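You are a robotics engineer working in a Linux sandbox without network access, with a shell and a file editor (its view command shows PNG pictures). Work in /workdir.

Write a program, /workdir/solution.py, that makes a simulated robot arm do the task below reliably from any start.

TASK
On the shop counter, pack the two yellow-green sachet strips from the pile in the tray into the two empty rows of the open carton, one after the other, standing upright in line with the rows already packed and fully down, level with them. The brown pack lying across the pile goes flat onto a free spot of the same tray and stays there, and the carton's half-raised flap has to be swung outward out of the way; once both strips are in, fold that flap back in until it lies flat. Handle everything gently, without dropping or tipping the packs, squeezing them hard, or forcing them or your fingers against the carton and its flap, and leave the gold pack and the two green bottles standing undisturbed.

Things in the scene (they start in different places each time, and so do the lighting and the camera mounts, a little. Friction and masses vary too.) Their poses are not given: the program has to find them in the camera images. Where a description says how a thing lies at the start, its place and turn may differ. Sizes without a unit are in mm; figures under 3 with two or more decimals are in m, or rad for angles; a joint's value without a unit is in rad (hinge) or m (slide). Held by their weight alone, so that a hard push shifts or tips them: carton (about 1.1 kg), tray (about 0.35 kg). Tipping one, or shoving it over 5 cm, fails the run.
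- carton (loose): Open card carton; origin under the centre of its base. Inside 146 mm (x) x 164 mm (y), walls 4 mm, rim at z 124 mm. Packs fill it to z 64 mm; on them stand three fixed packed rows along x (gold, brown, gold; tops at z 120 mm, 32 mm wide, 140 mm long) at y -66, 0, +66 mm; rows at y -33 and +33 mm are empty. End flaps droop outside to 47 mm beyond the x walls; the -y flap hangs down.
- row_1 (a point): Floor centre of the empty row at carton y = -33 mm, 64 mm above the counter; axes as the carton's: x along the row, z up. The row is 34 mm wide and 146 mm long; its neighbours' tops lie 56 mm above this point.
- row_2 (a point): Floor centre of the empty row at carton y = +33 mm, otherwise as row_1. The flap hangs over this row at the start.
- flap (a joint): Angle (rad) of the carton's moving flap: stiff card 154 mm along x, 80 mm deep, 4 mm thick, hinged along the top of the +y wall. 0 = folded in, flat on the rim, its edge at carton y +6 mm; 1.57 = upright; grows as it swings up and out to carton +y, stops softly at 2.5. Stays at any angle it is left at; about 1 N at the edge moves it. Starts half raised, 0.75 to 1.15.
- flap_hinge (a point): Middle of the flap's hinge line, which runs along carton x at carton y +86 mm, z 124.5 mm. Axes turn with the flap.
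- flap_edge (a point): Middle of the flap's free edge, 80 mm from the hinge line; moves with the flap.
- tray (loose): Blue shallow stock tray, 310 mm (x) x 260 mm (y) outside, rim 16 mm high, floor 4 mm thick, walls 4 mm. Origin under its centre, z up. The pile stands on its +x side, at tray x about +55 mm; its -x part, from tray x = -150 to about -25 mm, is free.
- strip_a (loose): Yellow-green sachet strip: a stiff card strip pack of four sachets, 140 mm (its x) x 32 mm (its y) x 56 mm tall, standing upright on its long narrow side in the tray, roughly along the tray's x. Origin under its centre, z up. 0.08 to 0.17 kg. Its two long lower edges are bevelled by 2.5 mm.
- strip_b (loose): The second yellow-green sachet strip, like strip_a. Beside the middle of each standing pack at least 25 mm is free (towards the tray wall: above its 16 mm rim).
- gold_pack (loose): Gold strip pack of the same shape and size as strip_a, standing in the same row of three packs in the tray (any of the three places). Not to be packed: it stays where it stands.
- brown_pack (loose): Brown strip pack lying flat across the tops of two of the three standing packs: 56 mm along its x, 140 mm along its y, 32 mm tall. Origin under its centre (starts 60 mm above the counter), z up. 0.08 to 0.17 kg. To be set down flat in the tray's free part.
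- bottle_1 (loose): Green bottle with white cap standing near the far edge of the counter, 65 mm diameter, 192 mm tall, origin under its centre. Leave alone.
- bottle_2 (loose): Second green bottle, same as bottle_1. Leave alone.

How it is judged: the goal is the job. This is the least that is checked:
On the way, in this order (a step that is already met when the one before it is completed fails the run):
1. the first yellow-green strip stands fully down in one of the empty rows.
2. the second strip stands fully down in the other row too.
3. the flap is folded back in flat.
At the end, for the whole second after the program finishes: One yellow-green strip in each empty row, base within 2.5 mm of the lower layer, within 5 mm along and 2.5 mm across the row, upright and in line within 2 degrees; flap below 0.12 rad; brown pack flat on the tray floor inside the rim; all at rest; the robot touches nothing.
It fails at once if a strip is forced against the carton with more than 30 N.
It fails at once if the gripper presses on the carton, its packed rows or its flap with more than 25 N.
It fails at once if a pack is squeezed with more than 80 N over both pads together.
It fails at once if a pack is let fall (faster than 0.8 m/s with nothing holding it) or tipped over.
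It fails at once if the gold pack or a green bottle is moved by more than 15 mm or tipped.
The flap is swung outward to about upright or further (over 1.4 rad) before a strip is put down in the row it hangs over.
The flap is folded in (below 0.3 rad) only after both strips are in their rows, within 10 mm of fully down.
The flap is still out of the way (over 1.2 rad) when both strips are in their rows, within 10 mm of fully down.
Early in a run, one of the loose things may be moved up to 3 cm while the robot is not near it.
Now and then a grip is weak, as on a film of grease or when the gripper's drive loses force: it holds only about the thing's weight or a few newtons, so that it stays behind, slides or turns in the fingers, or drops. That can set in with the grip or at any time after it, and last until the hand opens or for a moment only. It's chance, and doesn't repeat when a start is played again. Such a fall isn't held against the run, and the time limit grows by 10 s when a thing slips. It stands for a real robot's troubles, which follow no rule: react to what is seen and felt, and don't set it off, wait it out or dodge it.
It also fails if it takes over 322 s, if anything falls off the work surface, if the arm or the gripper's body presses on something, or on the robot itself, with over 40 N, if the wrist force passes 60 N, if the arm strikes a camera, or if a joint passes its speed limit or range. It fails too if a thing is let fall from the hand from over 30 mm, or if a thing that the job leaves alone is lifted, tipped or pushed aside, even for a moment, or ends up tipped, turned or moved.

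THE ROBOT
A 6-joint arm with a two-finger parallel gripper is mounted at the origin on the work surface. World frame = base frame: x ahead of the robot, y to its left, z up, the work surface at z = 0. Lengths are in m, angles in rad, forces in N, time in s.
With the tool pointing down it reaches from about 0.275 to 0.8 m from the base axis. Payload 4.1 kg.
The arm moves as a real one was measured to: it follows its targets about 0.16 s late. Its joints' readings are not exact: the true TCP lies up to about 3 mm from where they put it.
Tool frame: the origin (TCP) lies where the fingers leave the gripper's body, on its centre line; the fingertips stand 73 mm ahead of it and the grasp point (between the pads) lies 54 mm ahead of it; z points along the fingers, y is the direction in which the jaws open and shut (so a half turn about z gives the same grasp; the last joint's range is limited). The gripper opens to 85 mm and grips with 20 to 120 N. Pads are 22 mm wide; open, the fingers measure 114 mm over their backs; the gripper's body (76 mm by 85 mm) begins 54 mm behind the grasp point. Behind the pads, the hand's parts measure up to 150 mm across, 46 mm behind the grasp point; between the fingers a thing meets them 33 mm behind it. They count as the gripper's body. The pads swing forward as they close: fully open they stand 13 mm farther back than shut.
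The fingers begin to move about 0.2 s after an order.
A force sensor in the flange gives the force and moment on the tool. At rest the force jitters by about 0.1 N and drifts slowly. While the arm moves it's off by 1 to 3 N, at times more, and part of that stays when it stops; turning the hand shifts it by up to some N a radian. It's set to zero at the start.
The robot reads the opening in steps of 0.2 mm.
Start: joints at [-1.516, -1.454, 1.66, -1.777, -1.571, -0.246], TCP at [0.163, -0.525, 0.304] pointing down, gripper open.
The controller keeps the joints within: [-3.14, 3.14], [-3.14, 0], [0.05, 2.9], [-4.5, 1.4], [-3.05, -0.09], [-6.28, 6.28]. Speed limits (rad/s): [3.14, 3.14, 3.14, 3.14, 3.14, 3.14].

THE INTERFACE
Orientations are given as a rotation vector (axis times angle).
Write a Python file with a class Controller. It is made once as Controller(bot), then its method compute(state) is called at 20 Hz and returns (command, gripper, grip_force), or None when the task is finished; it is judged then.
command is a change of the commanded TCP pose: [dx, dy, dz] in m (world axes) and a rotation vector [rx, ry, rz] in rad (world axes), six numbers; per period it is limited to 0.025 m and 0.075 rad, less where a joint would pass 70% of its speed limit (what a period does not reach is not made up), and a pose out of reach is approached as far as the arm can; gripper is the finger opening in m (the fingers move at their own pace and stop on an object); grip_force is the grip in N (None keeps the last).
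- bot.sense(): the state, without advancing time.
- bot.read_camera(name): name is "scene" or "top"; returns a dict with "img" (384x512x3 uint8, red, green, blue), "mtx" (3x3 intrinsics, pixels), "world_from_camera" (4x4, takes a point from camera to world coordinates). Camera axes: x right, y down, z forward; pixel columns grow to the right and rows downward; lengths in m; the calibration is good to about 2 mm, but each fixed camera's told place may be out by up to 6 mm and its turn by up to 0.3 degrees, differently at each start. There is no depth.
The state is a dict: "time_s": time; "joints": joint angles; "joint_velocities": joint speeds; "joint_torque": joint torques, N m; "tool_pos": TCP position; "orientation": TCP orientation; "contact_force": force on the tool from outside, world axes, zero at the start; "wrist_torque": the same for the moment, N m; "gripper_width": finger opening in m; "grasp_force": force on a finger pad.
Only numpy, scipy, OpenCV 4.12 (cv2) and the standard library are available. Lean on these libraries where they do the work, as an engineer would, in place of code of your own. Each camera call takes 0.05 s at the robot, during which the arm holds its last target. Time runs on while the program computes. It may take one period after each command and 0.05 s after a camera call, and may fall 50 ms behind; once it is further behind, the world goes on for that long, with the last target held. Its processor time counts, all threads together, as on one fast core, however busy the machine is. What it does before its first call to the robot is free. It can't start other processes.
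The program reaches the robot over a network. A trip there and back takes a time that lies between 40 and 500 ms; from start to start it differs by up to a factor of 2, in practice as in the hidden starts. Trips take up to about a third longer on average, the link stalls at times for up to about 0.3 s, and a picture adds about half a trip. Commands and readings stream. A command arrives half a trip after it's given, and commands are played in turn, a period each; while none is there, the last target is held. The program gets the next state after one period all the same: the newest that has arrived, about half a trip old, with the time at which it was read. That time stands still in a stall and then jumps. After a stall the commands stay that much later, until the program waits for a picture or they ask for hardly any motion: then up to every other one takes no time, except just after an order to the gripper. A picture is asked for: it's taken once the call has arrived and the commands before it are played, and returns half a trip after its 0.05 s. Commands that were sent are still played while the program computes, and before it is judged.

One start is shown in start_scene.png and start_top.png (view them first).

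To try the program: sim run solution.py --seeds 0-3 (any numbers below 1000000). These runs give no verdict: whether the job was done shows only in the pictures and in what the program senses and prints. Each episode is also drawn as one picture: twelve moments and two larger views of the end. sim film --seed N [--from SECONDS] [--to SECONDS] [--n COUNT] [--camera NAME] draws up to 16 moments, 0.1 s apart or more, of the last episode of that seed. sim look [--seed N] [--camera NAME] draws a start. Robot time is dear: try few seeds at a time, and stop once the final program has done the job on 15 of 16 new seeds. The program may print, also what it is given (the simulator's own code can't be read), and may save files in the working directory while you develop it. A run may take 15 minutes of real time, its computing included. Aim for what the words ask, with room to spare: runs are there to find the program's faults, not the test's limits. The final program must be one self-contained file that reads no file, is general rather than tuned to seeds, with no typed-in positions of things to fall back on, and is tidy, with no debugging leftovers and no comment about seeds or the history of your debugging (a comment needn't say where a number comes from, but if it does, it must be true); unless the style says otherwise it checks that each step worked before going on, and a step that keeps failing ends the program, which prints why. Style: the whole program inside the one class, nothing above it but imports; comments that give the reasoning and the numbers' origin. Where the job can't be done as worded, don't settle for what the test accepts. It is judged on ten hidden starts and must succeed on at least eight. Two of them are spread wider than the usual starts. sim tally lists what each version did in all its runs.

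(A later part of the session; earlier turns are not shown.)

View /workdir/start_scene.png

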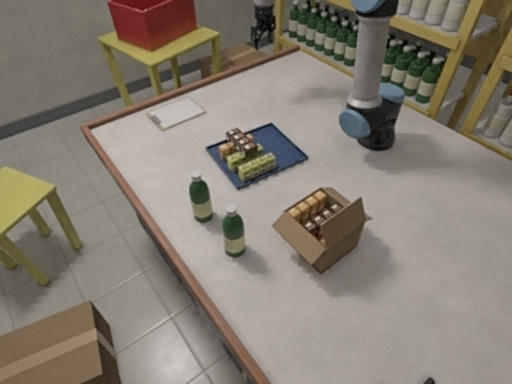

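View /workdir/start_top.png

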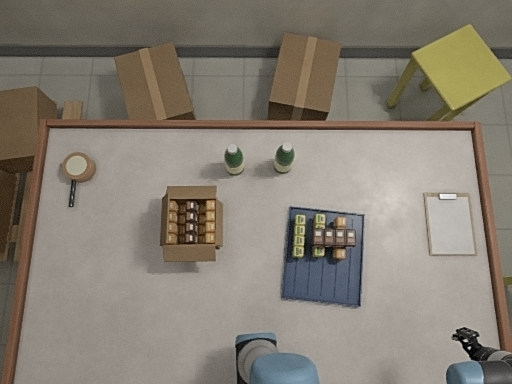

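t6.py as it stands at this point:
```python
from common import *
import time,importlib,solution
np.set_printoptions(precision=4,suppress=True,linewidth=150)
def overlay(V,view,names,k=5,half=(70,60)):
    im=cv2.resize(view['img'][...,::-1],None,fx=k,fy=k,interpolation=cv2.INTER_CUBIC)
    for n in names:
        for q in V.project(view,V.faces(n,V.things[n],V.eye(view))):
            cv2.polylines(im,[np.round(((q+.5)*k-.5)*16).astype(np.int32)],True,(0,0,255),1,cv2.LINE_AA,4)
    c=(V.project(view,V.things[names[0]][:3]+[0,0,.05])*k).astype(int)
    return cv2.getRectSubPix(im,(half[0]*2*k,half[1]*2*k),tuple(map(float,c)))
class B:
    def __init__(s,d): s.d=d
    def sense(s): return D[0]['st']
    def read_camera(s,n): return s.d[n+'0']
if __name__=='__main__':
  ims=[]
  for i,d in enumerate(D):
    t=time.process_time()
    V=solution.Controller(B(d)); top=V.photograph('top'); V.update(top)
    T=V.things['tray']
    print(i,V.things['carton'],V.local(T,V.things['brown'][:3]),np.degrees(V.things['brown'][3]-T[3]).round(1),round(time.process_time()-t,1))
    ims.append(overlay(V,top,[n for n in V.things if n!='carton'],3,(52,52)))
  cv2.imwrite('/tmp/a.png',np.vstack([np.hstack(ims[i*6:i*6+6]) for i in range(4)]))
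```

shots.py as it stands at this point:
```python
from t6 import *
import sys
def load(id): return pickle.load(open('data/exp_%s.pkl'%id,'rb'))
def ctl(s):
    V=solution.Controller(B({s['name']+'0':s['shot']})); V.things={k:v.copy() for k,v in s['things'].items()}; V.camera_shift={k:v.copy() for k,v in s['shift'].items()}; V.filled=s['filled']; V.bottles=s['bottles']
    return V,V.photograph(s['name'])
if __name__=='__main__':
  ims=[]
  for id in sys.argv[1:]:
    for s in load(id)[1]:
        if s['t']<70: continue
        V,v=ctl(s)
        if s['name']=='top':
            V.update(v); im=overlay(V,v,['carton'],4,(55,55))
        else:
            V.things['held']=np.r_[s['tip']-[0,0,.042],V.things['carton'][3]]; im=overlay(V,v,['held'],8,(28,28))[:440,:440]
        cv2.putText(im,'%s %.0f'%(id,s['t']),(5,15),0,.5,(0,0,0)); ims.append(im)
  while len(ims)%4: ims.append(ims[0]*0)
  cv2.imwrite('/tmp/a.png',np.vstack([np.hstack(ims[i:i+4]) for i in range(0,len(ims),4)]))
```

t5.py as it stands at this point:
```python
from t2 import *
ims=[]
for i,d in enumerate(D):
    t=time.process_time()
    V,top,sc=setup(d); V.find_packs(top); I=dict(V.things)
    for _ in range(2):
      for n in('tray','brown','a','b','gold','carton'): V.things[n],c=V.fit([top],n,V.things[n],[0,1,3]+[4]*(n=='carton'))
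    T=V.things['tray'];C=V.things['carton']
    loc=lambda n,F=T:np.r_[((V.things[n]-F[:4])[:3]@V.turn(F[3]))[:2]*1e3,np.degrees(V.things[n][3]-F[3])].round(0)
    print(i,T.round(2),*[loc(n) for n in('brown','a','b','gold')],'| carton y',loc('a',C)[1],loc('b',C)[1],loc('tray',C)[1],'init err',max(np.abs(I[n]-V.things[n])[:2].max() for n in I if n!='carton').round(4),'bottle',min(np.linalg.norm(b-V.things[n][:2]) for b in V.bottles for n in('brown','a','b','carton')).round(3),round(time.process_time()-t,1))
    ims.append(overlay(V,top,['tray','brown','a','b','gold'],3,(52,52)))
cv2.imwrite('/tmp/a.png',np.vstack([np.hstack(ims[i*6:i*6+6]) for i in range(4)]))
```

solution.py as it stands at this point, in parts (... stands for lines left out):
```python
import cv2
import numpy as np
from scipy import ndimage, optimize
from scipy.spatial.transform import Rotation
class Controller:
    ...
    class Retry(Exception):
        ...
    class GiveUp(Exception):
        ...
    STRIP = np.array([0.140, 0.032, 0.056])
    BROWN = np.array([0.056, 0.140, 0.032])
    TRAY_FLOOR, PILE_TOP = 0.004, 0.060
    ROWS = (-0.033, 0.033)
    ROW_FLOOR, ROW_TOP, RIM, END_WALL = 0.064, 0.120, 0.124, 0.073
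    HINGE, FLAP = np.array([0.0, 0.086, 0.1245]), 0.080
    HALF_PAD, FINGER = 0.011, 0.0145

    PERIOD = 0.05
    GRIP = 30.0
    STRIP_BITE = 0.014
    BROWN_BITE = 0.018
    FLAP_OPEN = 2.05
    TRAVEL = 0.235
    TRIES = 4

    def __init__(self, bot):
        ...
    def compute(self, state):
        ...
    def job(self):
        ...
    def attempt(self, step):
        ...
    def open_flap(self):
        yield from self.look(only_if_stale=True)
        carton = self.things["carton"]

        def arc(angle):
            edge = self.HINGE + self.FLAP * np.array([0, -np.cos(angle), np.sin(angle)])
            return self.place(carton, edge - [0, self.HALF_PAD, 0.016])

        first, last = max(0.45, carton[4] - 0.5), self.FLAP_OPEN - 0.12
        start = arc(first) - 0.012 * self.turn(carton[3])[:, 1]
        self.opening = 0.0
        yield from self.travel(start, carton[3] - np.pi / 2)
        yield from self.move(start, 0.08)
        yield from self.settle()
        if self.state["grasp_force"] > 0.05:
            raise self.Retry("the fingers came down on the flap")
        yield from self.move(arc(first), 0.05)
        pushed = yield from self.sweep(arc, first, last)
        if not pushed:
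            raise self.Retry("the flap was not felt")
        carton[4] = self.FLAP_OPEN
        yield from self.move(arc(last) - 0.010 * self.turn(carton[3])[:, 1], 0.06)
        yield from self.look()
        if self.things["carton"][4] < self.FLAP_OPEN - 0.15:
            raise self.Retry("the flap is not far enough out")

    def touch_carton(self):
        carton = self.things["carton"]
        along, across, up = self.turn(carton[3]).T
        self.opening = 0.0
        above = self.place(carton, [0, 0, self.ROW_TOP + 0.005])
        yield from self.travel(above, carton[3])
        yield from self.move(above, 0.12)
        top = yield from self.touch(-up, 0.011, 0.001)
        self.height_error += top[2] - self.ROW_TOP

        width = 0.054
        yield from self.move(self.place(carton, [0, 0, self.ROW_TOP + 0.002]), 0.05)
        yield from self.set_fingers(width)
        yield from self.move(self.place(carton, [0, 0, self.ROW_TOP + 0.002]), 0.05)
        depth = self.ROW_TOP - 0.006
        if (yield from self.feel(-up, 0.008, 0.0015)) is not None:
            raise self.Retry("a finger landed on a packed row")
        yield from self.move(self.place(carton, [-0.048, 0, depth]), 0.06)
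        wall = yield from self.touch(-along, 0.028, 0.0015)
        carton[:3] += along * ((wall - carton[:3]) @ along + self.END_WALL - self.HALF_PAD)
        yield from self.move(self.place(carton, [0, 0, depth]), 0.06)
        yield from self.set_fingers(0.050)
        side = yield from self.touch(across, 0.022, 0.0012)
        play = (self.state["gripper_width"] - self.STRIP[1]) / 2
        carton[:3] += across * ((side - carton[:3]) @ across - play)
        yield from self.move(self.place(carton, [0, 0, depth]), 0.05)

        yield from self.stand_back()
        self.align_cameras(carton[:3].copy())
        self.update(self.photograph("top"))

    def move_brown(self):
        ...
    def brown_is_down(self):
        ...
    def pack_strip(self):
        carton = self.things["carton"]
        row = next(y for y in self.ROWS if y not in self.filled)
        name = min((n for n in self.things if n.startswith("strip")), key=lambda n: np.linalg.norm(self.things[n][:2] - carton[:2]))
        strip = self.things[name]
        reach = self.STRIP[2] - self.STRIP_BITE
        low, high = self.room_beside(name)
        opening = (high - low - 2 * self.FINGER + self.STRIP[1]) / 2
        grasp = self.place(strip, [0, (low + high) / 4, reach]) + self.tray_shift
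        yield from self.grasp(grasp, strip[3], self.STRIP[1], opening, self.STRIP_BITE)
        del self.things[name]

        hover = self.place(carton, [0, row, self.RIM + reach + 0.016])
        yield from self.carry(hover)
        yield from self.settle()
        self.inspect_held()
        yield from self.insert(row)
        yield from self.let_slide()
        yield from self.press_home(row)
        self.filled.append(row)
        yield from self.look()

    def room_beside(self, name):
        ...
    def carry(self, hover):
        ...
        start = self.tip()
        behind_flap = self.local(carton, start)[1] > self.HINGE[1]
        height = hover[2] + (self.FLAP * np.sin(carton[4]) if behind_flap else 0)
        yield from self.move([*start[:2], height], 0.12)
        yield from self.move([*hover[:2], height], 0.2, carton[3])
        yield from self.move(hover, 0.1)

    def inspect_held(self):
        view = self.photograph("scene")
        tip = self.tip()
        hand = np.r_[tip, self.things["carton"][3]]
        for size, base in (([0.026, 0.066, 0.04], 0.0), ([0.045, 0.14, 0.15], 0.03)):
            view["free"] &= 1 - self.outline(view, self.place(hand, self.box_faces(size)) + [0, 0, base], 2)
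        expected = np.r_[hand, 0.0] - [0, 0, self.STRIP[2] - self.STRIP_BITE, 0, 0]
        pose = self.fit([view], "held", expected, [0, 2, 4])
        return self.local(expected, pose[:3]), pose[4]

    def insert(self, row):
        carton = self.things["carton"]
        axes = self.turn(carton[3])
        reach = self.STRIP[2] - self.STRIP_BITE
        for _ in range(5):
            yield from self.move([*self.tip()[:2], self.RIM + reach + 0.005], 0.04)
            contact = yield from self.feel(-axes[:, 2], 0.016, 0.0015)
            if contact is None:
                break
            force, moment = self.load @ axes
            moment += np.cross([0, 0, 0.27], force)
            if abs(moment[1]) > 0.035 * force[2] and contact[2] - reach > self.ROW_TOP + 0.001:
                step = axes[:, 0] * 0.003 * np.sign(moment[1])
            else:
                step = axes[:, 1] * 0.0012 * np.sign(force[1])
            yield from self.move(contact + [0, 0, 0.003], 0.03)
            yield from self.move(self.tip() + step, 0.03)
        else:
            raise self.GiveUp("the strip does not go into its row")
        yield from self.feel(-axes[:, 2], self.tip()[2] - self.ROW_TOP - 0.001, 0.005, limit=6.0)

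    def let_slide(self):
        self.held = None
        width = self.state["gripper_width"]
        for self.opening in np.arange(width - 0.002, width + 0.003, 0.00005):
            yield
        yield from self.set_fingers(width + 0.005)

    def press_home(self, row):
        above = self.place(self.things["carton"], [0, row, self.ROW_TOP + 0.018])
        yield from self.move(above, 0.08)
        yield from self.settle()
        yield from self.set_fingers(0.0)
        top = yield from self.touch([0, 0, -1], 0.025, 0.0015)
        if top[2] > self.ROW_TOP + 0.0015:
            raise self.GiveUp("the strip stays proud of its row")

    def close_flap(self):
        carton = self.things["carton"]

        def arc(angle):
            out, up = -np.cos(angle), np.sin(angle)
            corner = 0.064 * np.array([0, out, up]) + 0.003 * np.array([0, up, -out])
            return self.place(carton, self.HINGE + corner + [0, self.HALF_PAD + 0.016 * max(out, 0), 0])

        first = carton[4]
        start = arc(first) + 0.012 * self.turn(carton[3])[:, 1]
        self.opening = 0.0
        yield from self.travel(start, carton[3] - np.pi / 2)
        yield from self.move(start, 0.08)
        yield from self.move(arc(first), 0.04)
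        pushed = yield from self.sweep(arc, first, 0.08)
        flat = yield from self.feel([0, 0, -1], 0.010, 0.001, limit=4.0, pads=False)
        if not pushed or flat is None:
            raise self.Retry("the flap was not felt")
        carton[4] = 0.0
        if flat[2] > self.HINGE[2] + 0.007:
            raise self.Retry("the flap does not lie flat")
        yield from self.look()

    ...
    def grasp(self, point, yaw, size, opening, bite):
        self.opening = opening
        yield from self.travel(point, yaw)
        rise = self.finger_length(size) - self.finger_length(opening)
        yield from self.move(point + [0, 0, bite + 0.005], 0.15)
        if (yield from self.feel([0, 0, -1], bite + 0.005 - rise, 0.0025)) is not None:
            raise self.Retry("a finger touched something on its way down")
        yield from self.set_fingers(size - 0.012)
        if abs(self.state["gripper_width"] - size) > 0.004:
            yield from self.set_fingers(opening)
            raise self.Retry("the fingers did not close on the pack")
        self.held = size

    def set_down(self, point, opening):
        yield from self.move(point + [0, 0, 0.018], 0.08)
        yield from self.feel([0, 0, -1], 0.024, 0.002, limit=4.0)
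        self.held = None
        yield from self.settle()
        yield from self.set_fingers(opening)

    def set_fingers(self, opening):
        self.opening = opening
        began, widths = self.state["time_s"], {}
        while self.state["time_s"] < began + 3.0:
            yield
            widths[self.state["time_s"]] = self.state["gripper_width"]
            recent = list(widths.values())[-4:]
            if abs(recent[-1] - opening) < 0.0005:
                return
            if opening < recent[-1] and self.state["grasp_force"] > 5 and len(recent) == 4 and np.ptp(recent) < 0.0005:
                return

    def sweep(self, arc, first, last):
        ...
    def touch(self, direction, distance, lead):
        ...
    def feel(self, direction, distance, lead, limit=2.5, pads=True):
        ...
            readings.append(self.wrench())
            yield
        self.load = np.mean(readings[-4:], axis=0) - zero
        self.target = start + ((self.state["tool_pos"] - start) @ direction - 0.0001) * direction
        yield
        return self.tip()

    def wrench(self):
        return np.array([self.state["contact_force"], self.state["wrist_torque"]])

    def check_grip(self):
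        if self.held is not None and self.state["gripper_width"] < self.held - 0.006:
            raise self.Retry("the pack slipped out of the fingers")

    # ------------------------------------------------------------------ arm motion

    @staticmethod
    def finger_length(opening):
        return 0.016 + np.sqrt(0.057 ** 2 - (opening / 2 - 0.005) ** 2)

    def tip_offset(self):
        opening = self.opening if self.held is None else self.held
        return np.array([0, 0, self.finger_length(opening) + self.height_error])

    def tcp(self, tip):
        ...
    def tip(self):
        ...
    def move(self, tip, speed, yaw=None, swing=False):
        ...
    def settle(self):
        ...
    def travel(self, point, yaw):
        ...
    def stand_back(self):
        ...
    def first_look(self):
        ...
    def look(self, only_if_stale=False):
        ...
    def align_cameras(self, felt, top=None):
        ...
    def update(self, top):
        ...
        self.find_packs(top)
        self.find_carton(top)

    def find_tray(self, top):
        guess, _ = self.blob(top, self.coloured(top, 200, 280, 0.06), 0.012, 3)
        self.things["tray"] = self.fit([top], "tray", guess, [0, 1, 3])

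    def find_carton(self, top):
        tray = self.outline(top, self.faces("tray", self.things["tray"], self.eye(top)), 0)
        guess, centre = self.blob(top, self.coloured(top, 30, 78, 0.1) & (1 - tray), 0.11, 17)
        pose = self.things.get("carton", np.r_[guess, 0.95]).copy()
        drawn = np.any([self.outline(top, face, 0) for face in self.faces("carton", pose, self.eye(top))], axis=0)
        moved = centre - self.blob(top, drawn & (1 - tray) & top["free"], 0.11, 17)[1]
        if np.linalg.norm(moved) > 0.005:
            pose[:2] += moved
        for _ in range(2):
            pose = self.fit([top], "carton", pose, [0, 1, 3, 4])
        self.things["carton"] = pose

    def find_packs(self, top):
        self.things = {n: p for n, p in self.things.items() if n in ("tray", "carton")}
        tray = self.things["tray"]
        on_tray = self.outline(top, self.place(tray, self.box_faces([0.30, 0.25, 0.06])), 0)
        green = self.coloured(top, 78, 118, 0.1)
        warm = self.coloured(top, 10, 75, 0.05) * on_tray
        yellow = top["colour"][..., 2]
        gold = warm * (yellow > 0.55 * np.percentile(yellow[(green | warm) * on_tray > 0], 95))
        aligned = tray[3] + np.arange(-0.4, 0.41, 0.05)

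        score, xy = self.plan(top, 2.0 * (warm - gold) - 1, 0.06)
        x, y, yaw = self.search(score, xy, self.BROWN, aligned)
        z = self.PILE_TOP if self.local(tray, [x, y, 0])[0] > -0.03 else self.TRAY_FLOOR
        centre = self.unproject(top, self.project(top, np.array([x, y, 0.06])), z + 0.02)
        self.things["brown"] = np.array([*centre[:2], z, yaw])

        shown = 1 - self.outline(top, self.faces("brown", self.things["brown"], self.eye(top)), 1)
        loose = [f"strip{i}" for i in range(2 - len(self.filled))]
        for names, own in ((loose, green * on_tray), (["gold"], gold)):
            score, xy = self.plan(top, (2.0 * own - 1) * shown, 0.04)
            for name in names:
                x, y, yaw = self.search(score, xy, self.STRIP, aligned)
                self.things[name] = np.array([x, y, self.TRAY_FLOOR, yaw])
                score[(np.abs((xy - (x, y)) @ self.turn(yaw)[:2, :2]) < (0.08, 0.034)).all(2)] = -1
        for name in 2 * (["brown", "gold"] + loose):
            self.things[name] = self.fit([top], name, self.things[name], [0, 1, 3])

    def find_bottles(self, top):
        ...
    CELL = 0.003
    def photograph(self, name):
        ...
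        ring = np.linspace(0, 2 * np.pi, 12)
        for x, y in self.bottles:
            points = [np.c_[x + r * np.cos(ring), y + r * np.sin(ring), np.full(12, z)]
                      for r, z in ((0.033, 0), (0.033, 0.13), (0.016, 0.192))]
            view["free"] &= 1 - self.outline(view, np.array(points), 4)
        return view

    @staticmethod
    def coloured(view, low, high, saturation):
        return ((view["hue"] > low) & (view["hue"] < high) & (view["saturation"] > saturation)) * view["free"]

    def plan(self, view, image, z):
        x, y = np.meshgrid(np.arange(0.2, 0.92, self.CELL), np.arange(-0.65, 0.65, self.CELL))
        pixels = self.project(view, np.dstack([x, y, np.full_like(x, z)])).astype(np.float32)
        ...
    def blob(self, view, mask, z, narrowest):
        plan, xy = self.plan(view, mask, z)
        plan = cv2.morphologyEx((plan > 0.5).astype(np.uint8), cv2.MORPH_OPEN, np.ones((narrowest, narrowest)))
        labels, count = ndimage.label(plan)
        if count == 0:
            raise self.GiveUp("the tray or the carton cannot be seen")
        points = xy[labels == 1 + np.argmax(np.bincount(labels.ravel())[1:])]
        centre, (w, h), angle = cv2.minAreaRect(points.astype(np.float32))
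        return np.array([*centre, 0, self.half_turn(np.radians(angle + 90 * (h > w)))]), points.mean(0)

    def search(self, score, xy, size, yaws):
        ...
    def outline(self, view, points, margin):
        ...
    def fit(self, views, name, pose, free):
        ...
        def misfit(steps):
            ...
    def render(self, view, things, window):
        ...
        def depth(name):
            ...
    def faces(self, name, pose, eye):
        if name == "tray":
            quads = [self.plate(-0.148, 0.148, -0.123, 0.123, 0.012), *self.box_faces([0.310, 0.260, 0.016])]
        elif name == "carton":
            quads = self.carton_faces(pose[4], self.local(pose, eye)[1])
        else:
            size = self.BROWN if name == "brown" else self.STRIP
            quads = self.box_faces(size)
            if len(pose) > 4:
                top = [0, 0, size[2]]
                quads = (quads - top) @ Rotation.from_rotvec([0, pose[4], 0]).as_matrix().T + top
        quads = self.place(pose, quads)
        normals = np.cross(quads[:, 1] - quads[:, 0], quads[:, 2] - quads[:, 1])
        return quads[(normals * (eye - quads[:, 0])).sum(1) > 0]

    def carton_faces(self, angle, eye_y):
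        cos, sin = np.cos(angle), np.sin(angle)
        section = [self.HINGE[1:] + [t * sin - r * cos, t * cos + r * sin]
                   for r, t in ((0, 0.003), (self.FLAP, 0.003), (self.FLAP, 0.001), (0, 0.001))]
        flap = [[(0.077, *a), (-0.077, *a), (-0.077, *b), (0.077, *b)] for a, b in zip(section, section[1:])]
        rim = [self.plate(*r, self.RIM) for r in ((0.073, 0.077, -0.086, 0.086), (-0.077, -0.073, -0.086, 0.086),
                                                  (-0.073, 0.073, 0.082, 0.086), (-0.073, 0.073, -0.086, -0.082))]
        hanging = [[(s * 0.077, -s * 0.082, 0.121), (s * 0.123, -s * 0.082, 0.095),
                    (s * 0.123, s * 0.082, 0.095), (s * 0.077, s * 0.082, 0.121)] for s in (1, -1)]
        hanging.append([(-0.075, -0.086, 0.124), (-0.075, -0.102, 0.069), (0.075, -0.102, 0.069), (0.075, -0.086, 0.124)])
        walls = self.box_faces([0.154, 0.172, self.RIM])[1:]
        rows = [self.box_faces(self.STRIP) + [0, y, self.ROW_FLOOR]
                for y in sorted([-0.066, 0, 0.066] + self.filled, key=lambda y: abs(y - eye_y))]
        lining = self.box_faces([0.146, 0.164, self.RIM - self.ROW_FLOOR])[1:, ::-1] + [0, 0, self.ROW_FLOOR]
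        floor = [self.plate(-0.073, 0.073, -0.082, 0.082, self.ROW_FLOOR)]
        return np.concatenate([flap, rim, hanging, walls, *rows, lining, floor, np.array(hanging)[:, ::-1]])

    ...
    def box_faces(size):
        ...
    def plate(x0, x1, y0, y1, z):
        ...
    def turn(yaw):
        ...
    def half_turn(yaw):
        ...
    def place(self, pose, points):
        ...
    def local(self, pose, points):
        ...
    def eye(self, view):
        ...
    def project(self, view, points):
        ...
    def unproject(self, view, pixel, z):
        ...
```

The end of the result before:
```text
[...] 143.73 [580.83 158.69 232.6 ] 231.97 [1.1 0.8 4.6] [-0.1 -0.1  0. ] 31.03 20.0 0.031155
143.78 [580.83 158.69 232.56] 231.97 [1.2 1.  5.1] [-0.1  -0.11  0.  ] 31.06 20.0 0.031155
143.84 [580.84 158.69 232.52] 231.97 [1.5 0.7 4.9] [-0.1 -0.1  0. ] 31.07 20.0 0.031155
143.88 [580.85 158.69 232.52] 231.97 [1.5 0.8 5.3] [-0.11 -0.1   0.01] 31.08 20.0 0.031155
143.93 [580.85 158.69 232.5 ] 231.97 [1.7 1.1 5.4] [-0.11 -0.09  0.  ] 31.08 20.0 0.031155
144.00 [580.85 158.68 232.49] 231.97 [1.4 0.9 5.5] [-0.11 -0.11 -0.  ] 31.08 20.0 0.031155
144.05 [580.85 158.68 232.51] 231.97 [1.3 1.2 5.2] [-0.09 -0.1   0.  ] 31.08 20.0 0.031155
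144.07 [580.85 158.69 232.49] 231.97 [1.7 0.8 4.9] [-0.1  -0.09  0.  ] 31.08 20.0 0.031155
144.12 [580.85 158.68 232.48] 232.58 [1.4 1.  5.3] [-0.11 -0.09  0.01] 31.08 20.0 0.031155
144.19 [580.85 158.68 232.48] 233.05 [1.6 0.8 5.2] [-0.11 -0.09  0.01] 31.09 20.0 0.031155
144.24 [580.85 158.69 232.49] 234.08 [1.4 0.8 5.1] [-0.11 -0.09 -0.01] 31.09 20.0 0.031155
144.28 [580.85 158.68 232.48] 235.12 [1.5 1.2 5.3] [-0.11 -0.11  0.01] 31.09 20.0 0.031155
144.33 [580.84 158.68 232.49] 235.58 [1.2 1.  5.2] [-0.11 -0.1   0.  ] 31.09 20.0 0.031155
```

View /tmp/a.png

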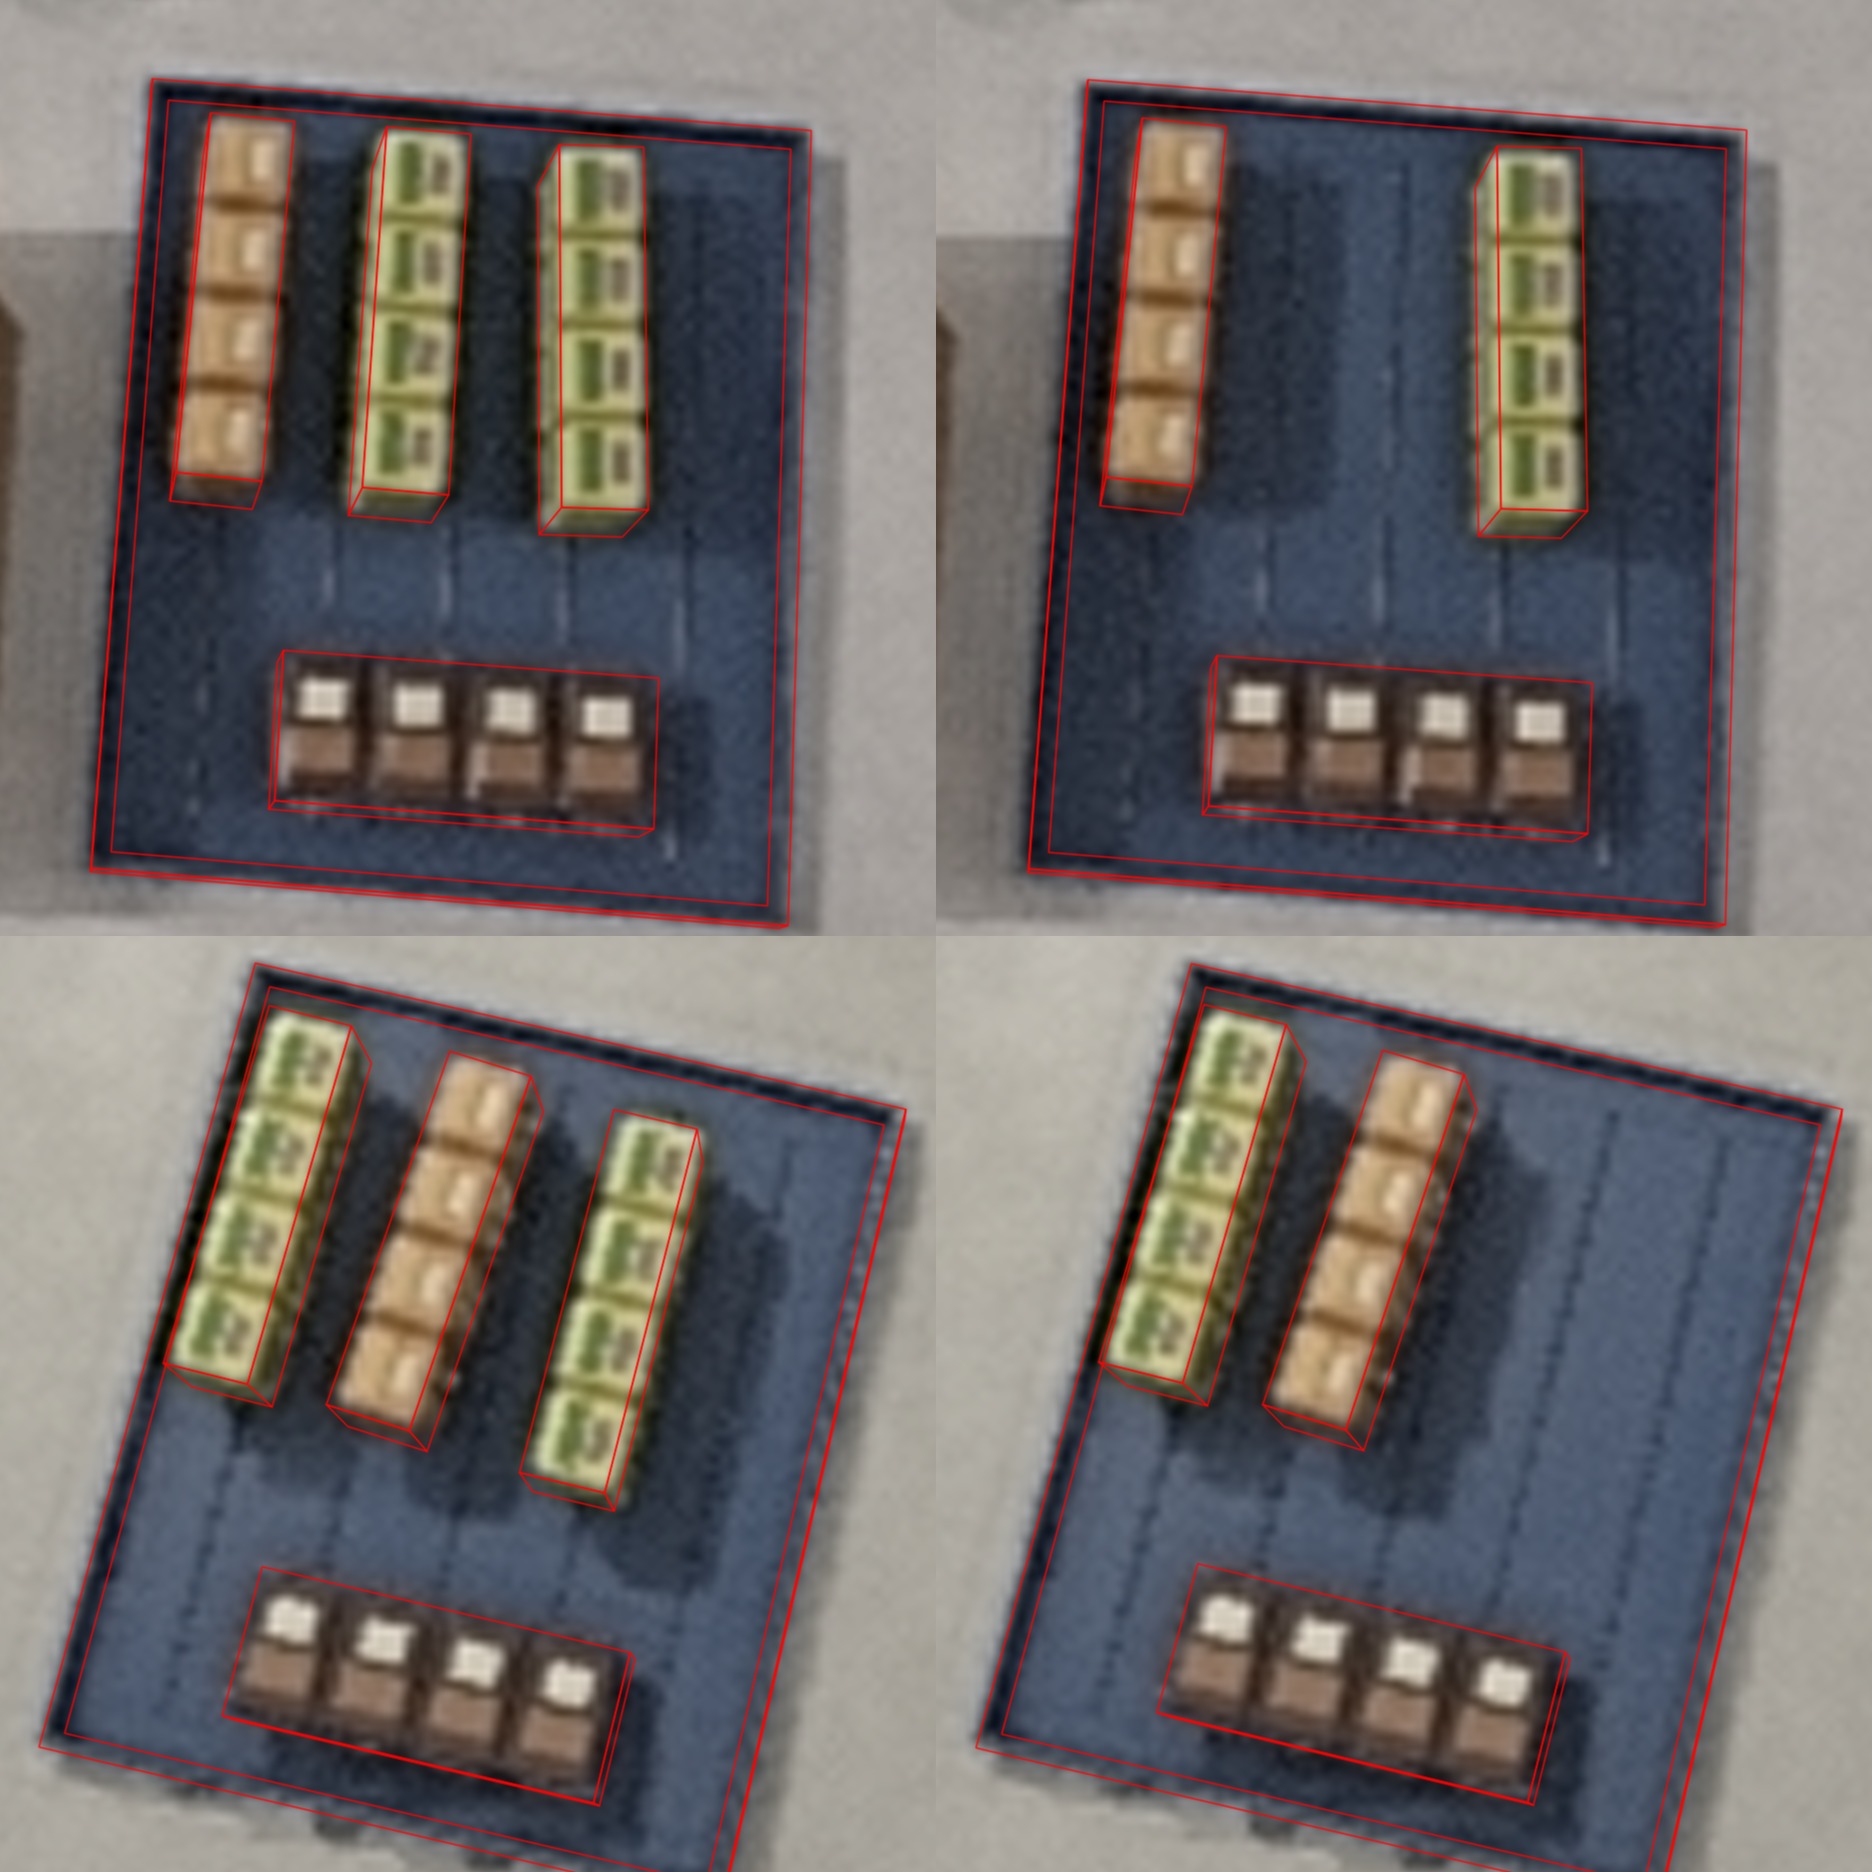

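```bash
cd /workdir; cat > t7.py <<'E'
from t6 import *
from multiprocessing import Pool
def one(d):
    V=solution.Controller(B(d)); top=V.photograph('top'); V.update(top); out={}
    x,y=np.meshgrid(np.arange(-85,85.1,.25)/1e3,np.arange(-45,45.1,.25)/1e3)
    for n,p in V.things.items():
        if n=='brown': pts=np.dstack([y,x,x*0+.032])
        elif n not in('tray','carton') and V.local(V.things['tray'],p[:3])[1]>.07: pts=np.dstack([x,y,x*0+.056])
        else: continue
        out[n[:4]]=cv2.remap(top['img'],V.project(top,V.place(p,pts)).astype(np.float32),None,cv2.INTER_CUBIC).astype(np.float32)
    return out
R=Pool(4).map(one,D); ims=[]
for n in('brow','stri','gold'):
    m=np.mean([r[n] for r in R if n in r],0)[...,::-1].astype('uint8'); m=cv2.resize(m,None,fx=2,fy=2)
    for k in range(-80,81,10): cv2.line(m,(681+k*8,0),(681+k*8,20),(0,0,255)); cv2.putText(m,str(k),(671+k*8,35),0,.4,(0,0,255))
    for k in range(-40,41,4): cv2.line(m,(0,361+k*8),(1362,361+k*8),(0,0,255) if k==0 else (255,255,0),1) if k%28==0 or abs(k)==16 else 0; cv2.putText(m,str(k),(0,365+k*8),0,.4,(0,0,255))
    ims.append(m[60 if n!='brow' else 0:660])
cv2.imwrite('/tmp/a.png',np.vstack(ims))
E
OMP_NUM_THREADS=1 python3 t7.py
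```

View /tmp/a.png

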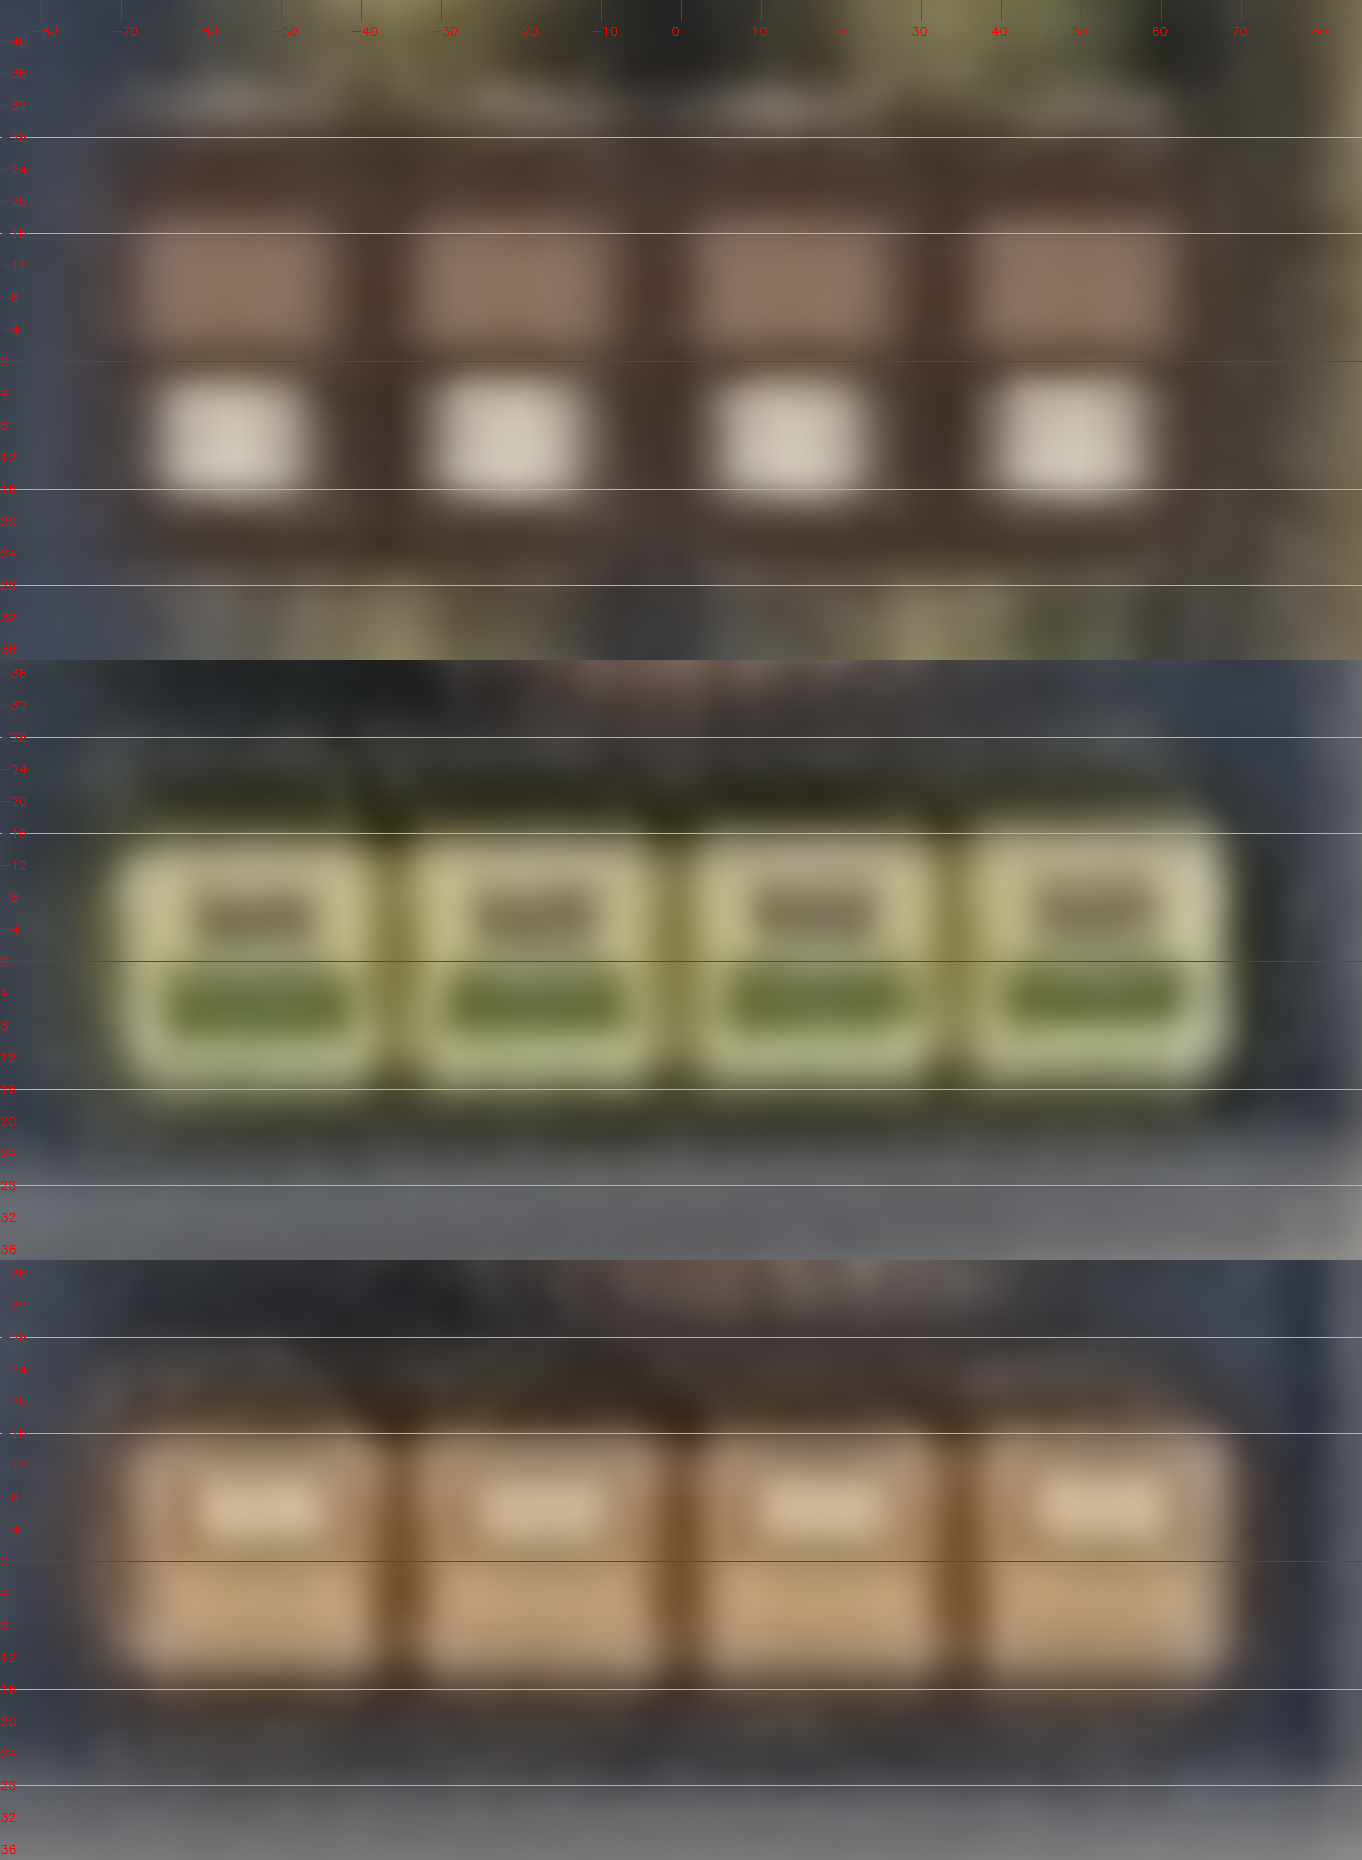

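```bash
cd /workdir; python3 - <<'E'
s=open('solution.py').read()
def rep(a,b,new):
    global s
    i=s.index(a); j=s.index(b,i); s=s[:i]+new+s[j:]
def sub(a,b):
    global s
    assert a in s,a
    s=s.replace(a,b)
sub("GRIP = 30.0","GRIP = 25.0")
sub("0.016 + np.sqrt","0.0144 + np.sqrt")
sub("[0, 0, self.ROW_TOP + 0.005])\n        yield from self.travel","[0, 0, self.ROW_TOP + 0.0035])\n        yield from self.travel")
sub("self.touch(-up, 0.011, 0.001)","self.touch(-up, 0.008, self.lead(9))")
sub("self.feel(-up, 0.008, 0.0015)","self.feel(-up, 0.008, self.lead(15))")
sub("bite + 0.005 - rise, 0.0025)","bite + 0.004 - rise, self.lead(22))")
sub("[0, 0, bite + 0.005], 0.15","[0, 0, bite + 0.004], 0.15")
sub("0.010, 0.001, limit=4.0, pads=False","0.010, self.lead(7), limit=3.5, pads=False")
sub("        yield from self.settle()\n        self.inspect_held()\n","")
sub("        yield from self.let_slide()\n        yield from self.press_home","        yield from self.let_go(self.STRIP[1] + 0.005)\n        yield from self.press_home")
rep("    def inspect_held","    def close_flap",'''    def insert(self, row):
        carton = self.things["carton"]
        axes = self.turn(carton[3])
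        entered = self.ROW_TOP - 0.006 + self.STRIP[2] - self.STRIP_BITE
        for _ in range(5):
            contact = yield from self.feel(-axes[:, 2], self.tip()[2] - entered, self.lead(20), limit=2.0)
            if contact is None:
                break
            force, moment = self.load @ axes
            moment += np.cross([0, 0, 0.27], force)
            if abs(moment[1]) > 0.03 * force[2] and abs(force[1]) < 0.5 * force[2]:
                step = axes[:, 0] * 0.003 * np.sign(moment[1])
            else:
                step = axes[:, 1] * 0.0012 * np.sign(force[1])
            yield from self.move(contact + [0, 0, 0.003], 0.03)
            yield from self.move(self.tip() + step, 0.03)
        else:
            raise self.GiveUp("the strip does not go into its row")
        yield from self.feel(-axes[:, 2], self.tip()[2] - self.ROW_TOP - 0.001, 0.004, limit=6.0)

    def let_go(self, opening):
        self.held = None
        self.opening = self.state["gripper_width"] + 0.0002
        while self.state["grasp_force"] > 0.05 and self.opening < opening:
            self.opening += self.PERIOD * max(self.state["grasp_force"] / 36000 / 1.8, 0.00003)
            yield
        yield from self.set_fingers(opening)

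    def press_home(self, row):
        above = self.place(self.things["carton"], [0, row, self.ROW_TOP + 0.0035])
        yield from self.move(above, 0.08)
        yield from self.settle()
        yield from self.set_fingers(0.0)
        top = yield from self.touch([0, 0, -1], 0.006, self.lead(9))
        if top[2] > self.ROW_TOP + 0.0015:
            raise self.GiveUp("the strip stays proud of its row")

''')
rep("    def set_down","    def set_fingers",'''    def set_down(self, point, opening):
        yield from self.move(point + [0, 0, 0.016], 0.08)
        if (yield from self.feel([0, 0, -1], 0.0145, self.lead(25))) is None:
            yield from self.feel([0, 0, -1], 0.004, self.lead(8))
        self.held = None
        yield from self.set_fingers(opening)

''')
sub("    def wrench(self):",'''    def lead(self, force):
        return force * (self.target[:2] ** 2).sum() / 4000

    def wrench(self):''')
rep("    def find_carton","    def find_packs",'''    def find_carton(self, top):
        tray = self.outline(top, self.faces("tray", self.things["tray"], self.eye(top)), 0)
        card = self.coloured(top, 30, 118, 0.1) & (1 - tray)
        if "carton" in self.things:
            pose = self.things["carton"].copy()
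            drawn = np.max([self.outline(top, face, 0) for face in self.faces("carton", pose, self.eye(top))], axis=0)
            u, v, w, h = cv2.boundingRect(drawn)
            reach = 20
            area = np.pad((2 * card.astype(np.float32) - 1) * top["free"] * (1 - tray), reach)
            match = cv2.matchTemplate(area[v:v + h + 2 * reach, u:u + w + 2 * reach],
                                      drawn[v:v + h, u:u + w].astype(np.float32), cv2.TM_CCORR)
            moved = np.subtract(cv2.minMaxLoc(match)[3], reach)
            if np.abs(moved).max() > 1:
                centre = self.project(top, self.place(pose, [0, 0, self.RIM]))
                pose[:2] = self.unproject(top, centre + moved, self.RIM)[:2]
        else:
            pose = np.r_[self.blob(top, card, 0.11, 17), 0.95]
        for _ in range(2):
            pose = self.fit([top], "carton", pose, [0, 1, 3, 4])
        self.things["carton"] = pose

''')
sub("guess, _ = self.blob","guess = self.blob")
sub("90 * (h > w)))]), points.mean(0)","90 * (h > w)))])")
rep("            size = self.BROWN if name","        quads = self.place(pose, quads)",'''            quads = self.pack_faces(name == "brown")
''')
sub("rows = [self.box_faces(self.STRIP) + [0","rows = [self.pack_faces(False) + [0")
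sub("    @staticmethod\n    def box_faces",'''    @classmethod
    @functools.cache
    def pack_faces(cls, flat):
        width, height = (0.056, 0.032) if flat else (0.032, 0.056)
        marks = [cls.plate(x - 0.0105, x + 0.0105, *(np.array(band) * width), height)
                 for x in (np.arange(4) - 1.5) * 0.035 for band in ((-0.315, -0.035), (0.035, 0.315))]
        marks += [cls.plate(x - 0.002, x + 0.002, -width / 2, width / 2, height) for x in (-0.035, 0, 0.035)]
        return np.concatenate([marks, cls.box_faces([0.140, width, height])]) @ cls.turn(np.pi / 2 * flat)

    @staticmethod
    def box_faces''')
s="import functools\n\n"+s
open('solution.py','w').write(s)
E
sed -i '/def inspect_held/,+1d; s/let_slide/let_go/' devtail.py
OMP_NUM_THREADS=1 python3 t7.py; cat > t8.py <<'E'
from shots import *
for id in sys.argv[1:]:
  for s in load(id)[1]:
    if s['name']=='top' and s['t']>10:
        t=time.process_time()
        V,v=ctl(s); V.update(v); print(round(s['t']),*[n+str(V.things[n][[0,1,3]]) for n in V.things if n!='tray'],V.things['carton'][4].round(2),round(time.process_time()-t,1))
E
OMP_NUM_THREADS=1 python3 t8.py 808965536 809061924
```

View /tmp/a.png

```text
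18 carton[ 0.5783  0.1294 -0.1679] brown[ 0.6278 -0.162  -0.1108] strip0[ 0.6111 -0.1962 -0.1226] strip1[ 0.6238 -0.127  -0.18  ] gold[ 0.6361 -0.062  -0.2042] 2.12 2.1
51 carton[ 0.5775  0.1296 -0.1707] brown[ 0.6296 -0.1477 -0.1013] strip0[ 0.611  -0.196  -0.1246] strip1[ 0.6238 -0.127  -0.1788] gold[ 0.6361 -0.0611 -0.2039] 2.12 2.1
51 carton[ 0.5751  0.1262 -0.1708] brown[ 0.6253 -0.1654 -0.1117] strip0[ 0.6212 -0.1304 -0.1806] strip1[ 0.6082 -0.1996 -0.1234] gold[ 0.6336 -0.0651 -0.2086] 2.12 1.4
80 carton[ 0.575   0.1263 -0.1702] brown[ 0.4637 -0.1329 -0.169 ] strip0[ 0.622  -0.1312 -0.1881] strip1[ 0.609  -0.1996 -0.1252] gold[ 0.6335 -0.0651 -0.199 ] 2.12 1.7
123 carton[ 0.5749  0.1262 -0.1705] brown[ 0.4636 -0.1329 -0.168 ] strip0[ 0.6088 -0.2009 -0.1227] gold[ 0.6335 -0.0645 -0.2038] 2.12 0.9
17 carton[ 0.6053 -0.2643  0.0326] brown[ 0.5722  0.1554 -0.1265] strip0[ 0.5907  0.2587 -0.1499] strip1[ 0.5649  0.1228 -0.1358] gold[ 0.5802  0.1938 -0.2032] 1.99 1.4
53 carton[ 0.6042 -0.2625  0.0269] brown[ 0.572   0.1555 -0.1272] strip0[ 0.5907  0.2588 -0.1501] strip1[ 0.5646  0.1231 -0.14  ] gold[ 0.5801  0.1939 -0.204 ] 1.99 1.7
53 carton[ 0.6023 -0.2626  0.0271] brown[ 0.5702  0.1554 -0.1278] strip0[ 0.5888  0.2587 -0.1506] strip1[ 0.5628  0.1231 -0.1393] gold[ 0.5781  0.1938 -0.2038] 1.99 2.3
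82 carton[ 0.6023 -0.2626  0.0271] brown[ 0.4186  0.1814 -0.1381] strip0[ 0.5887  0.2585 -0.1524] strip1[ 0.5615  0.1228 -0.1426] gold[ 0.5787  0.1937 -0.2076] 1.99 1.6
131 carton[ 0.6025 -0.2626  0.0287] brown[ 0.4187  0.1815 -0.1353] strip0[ 0.5888  0.2585 -0.1514] gold[ 0.5788  0.1937 -0.2008] 1.99 1.0
```

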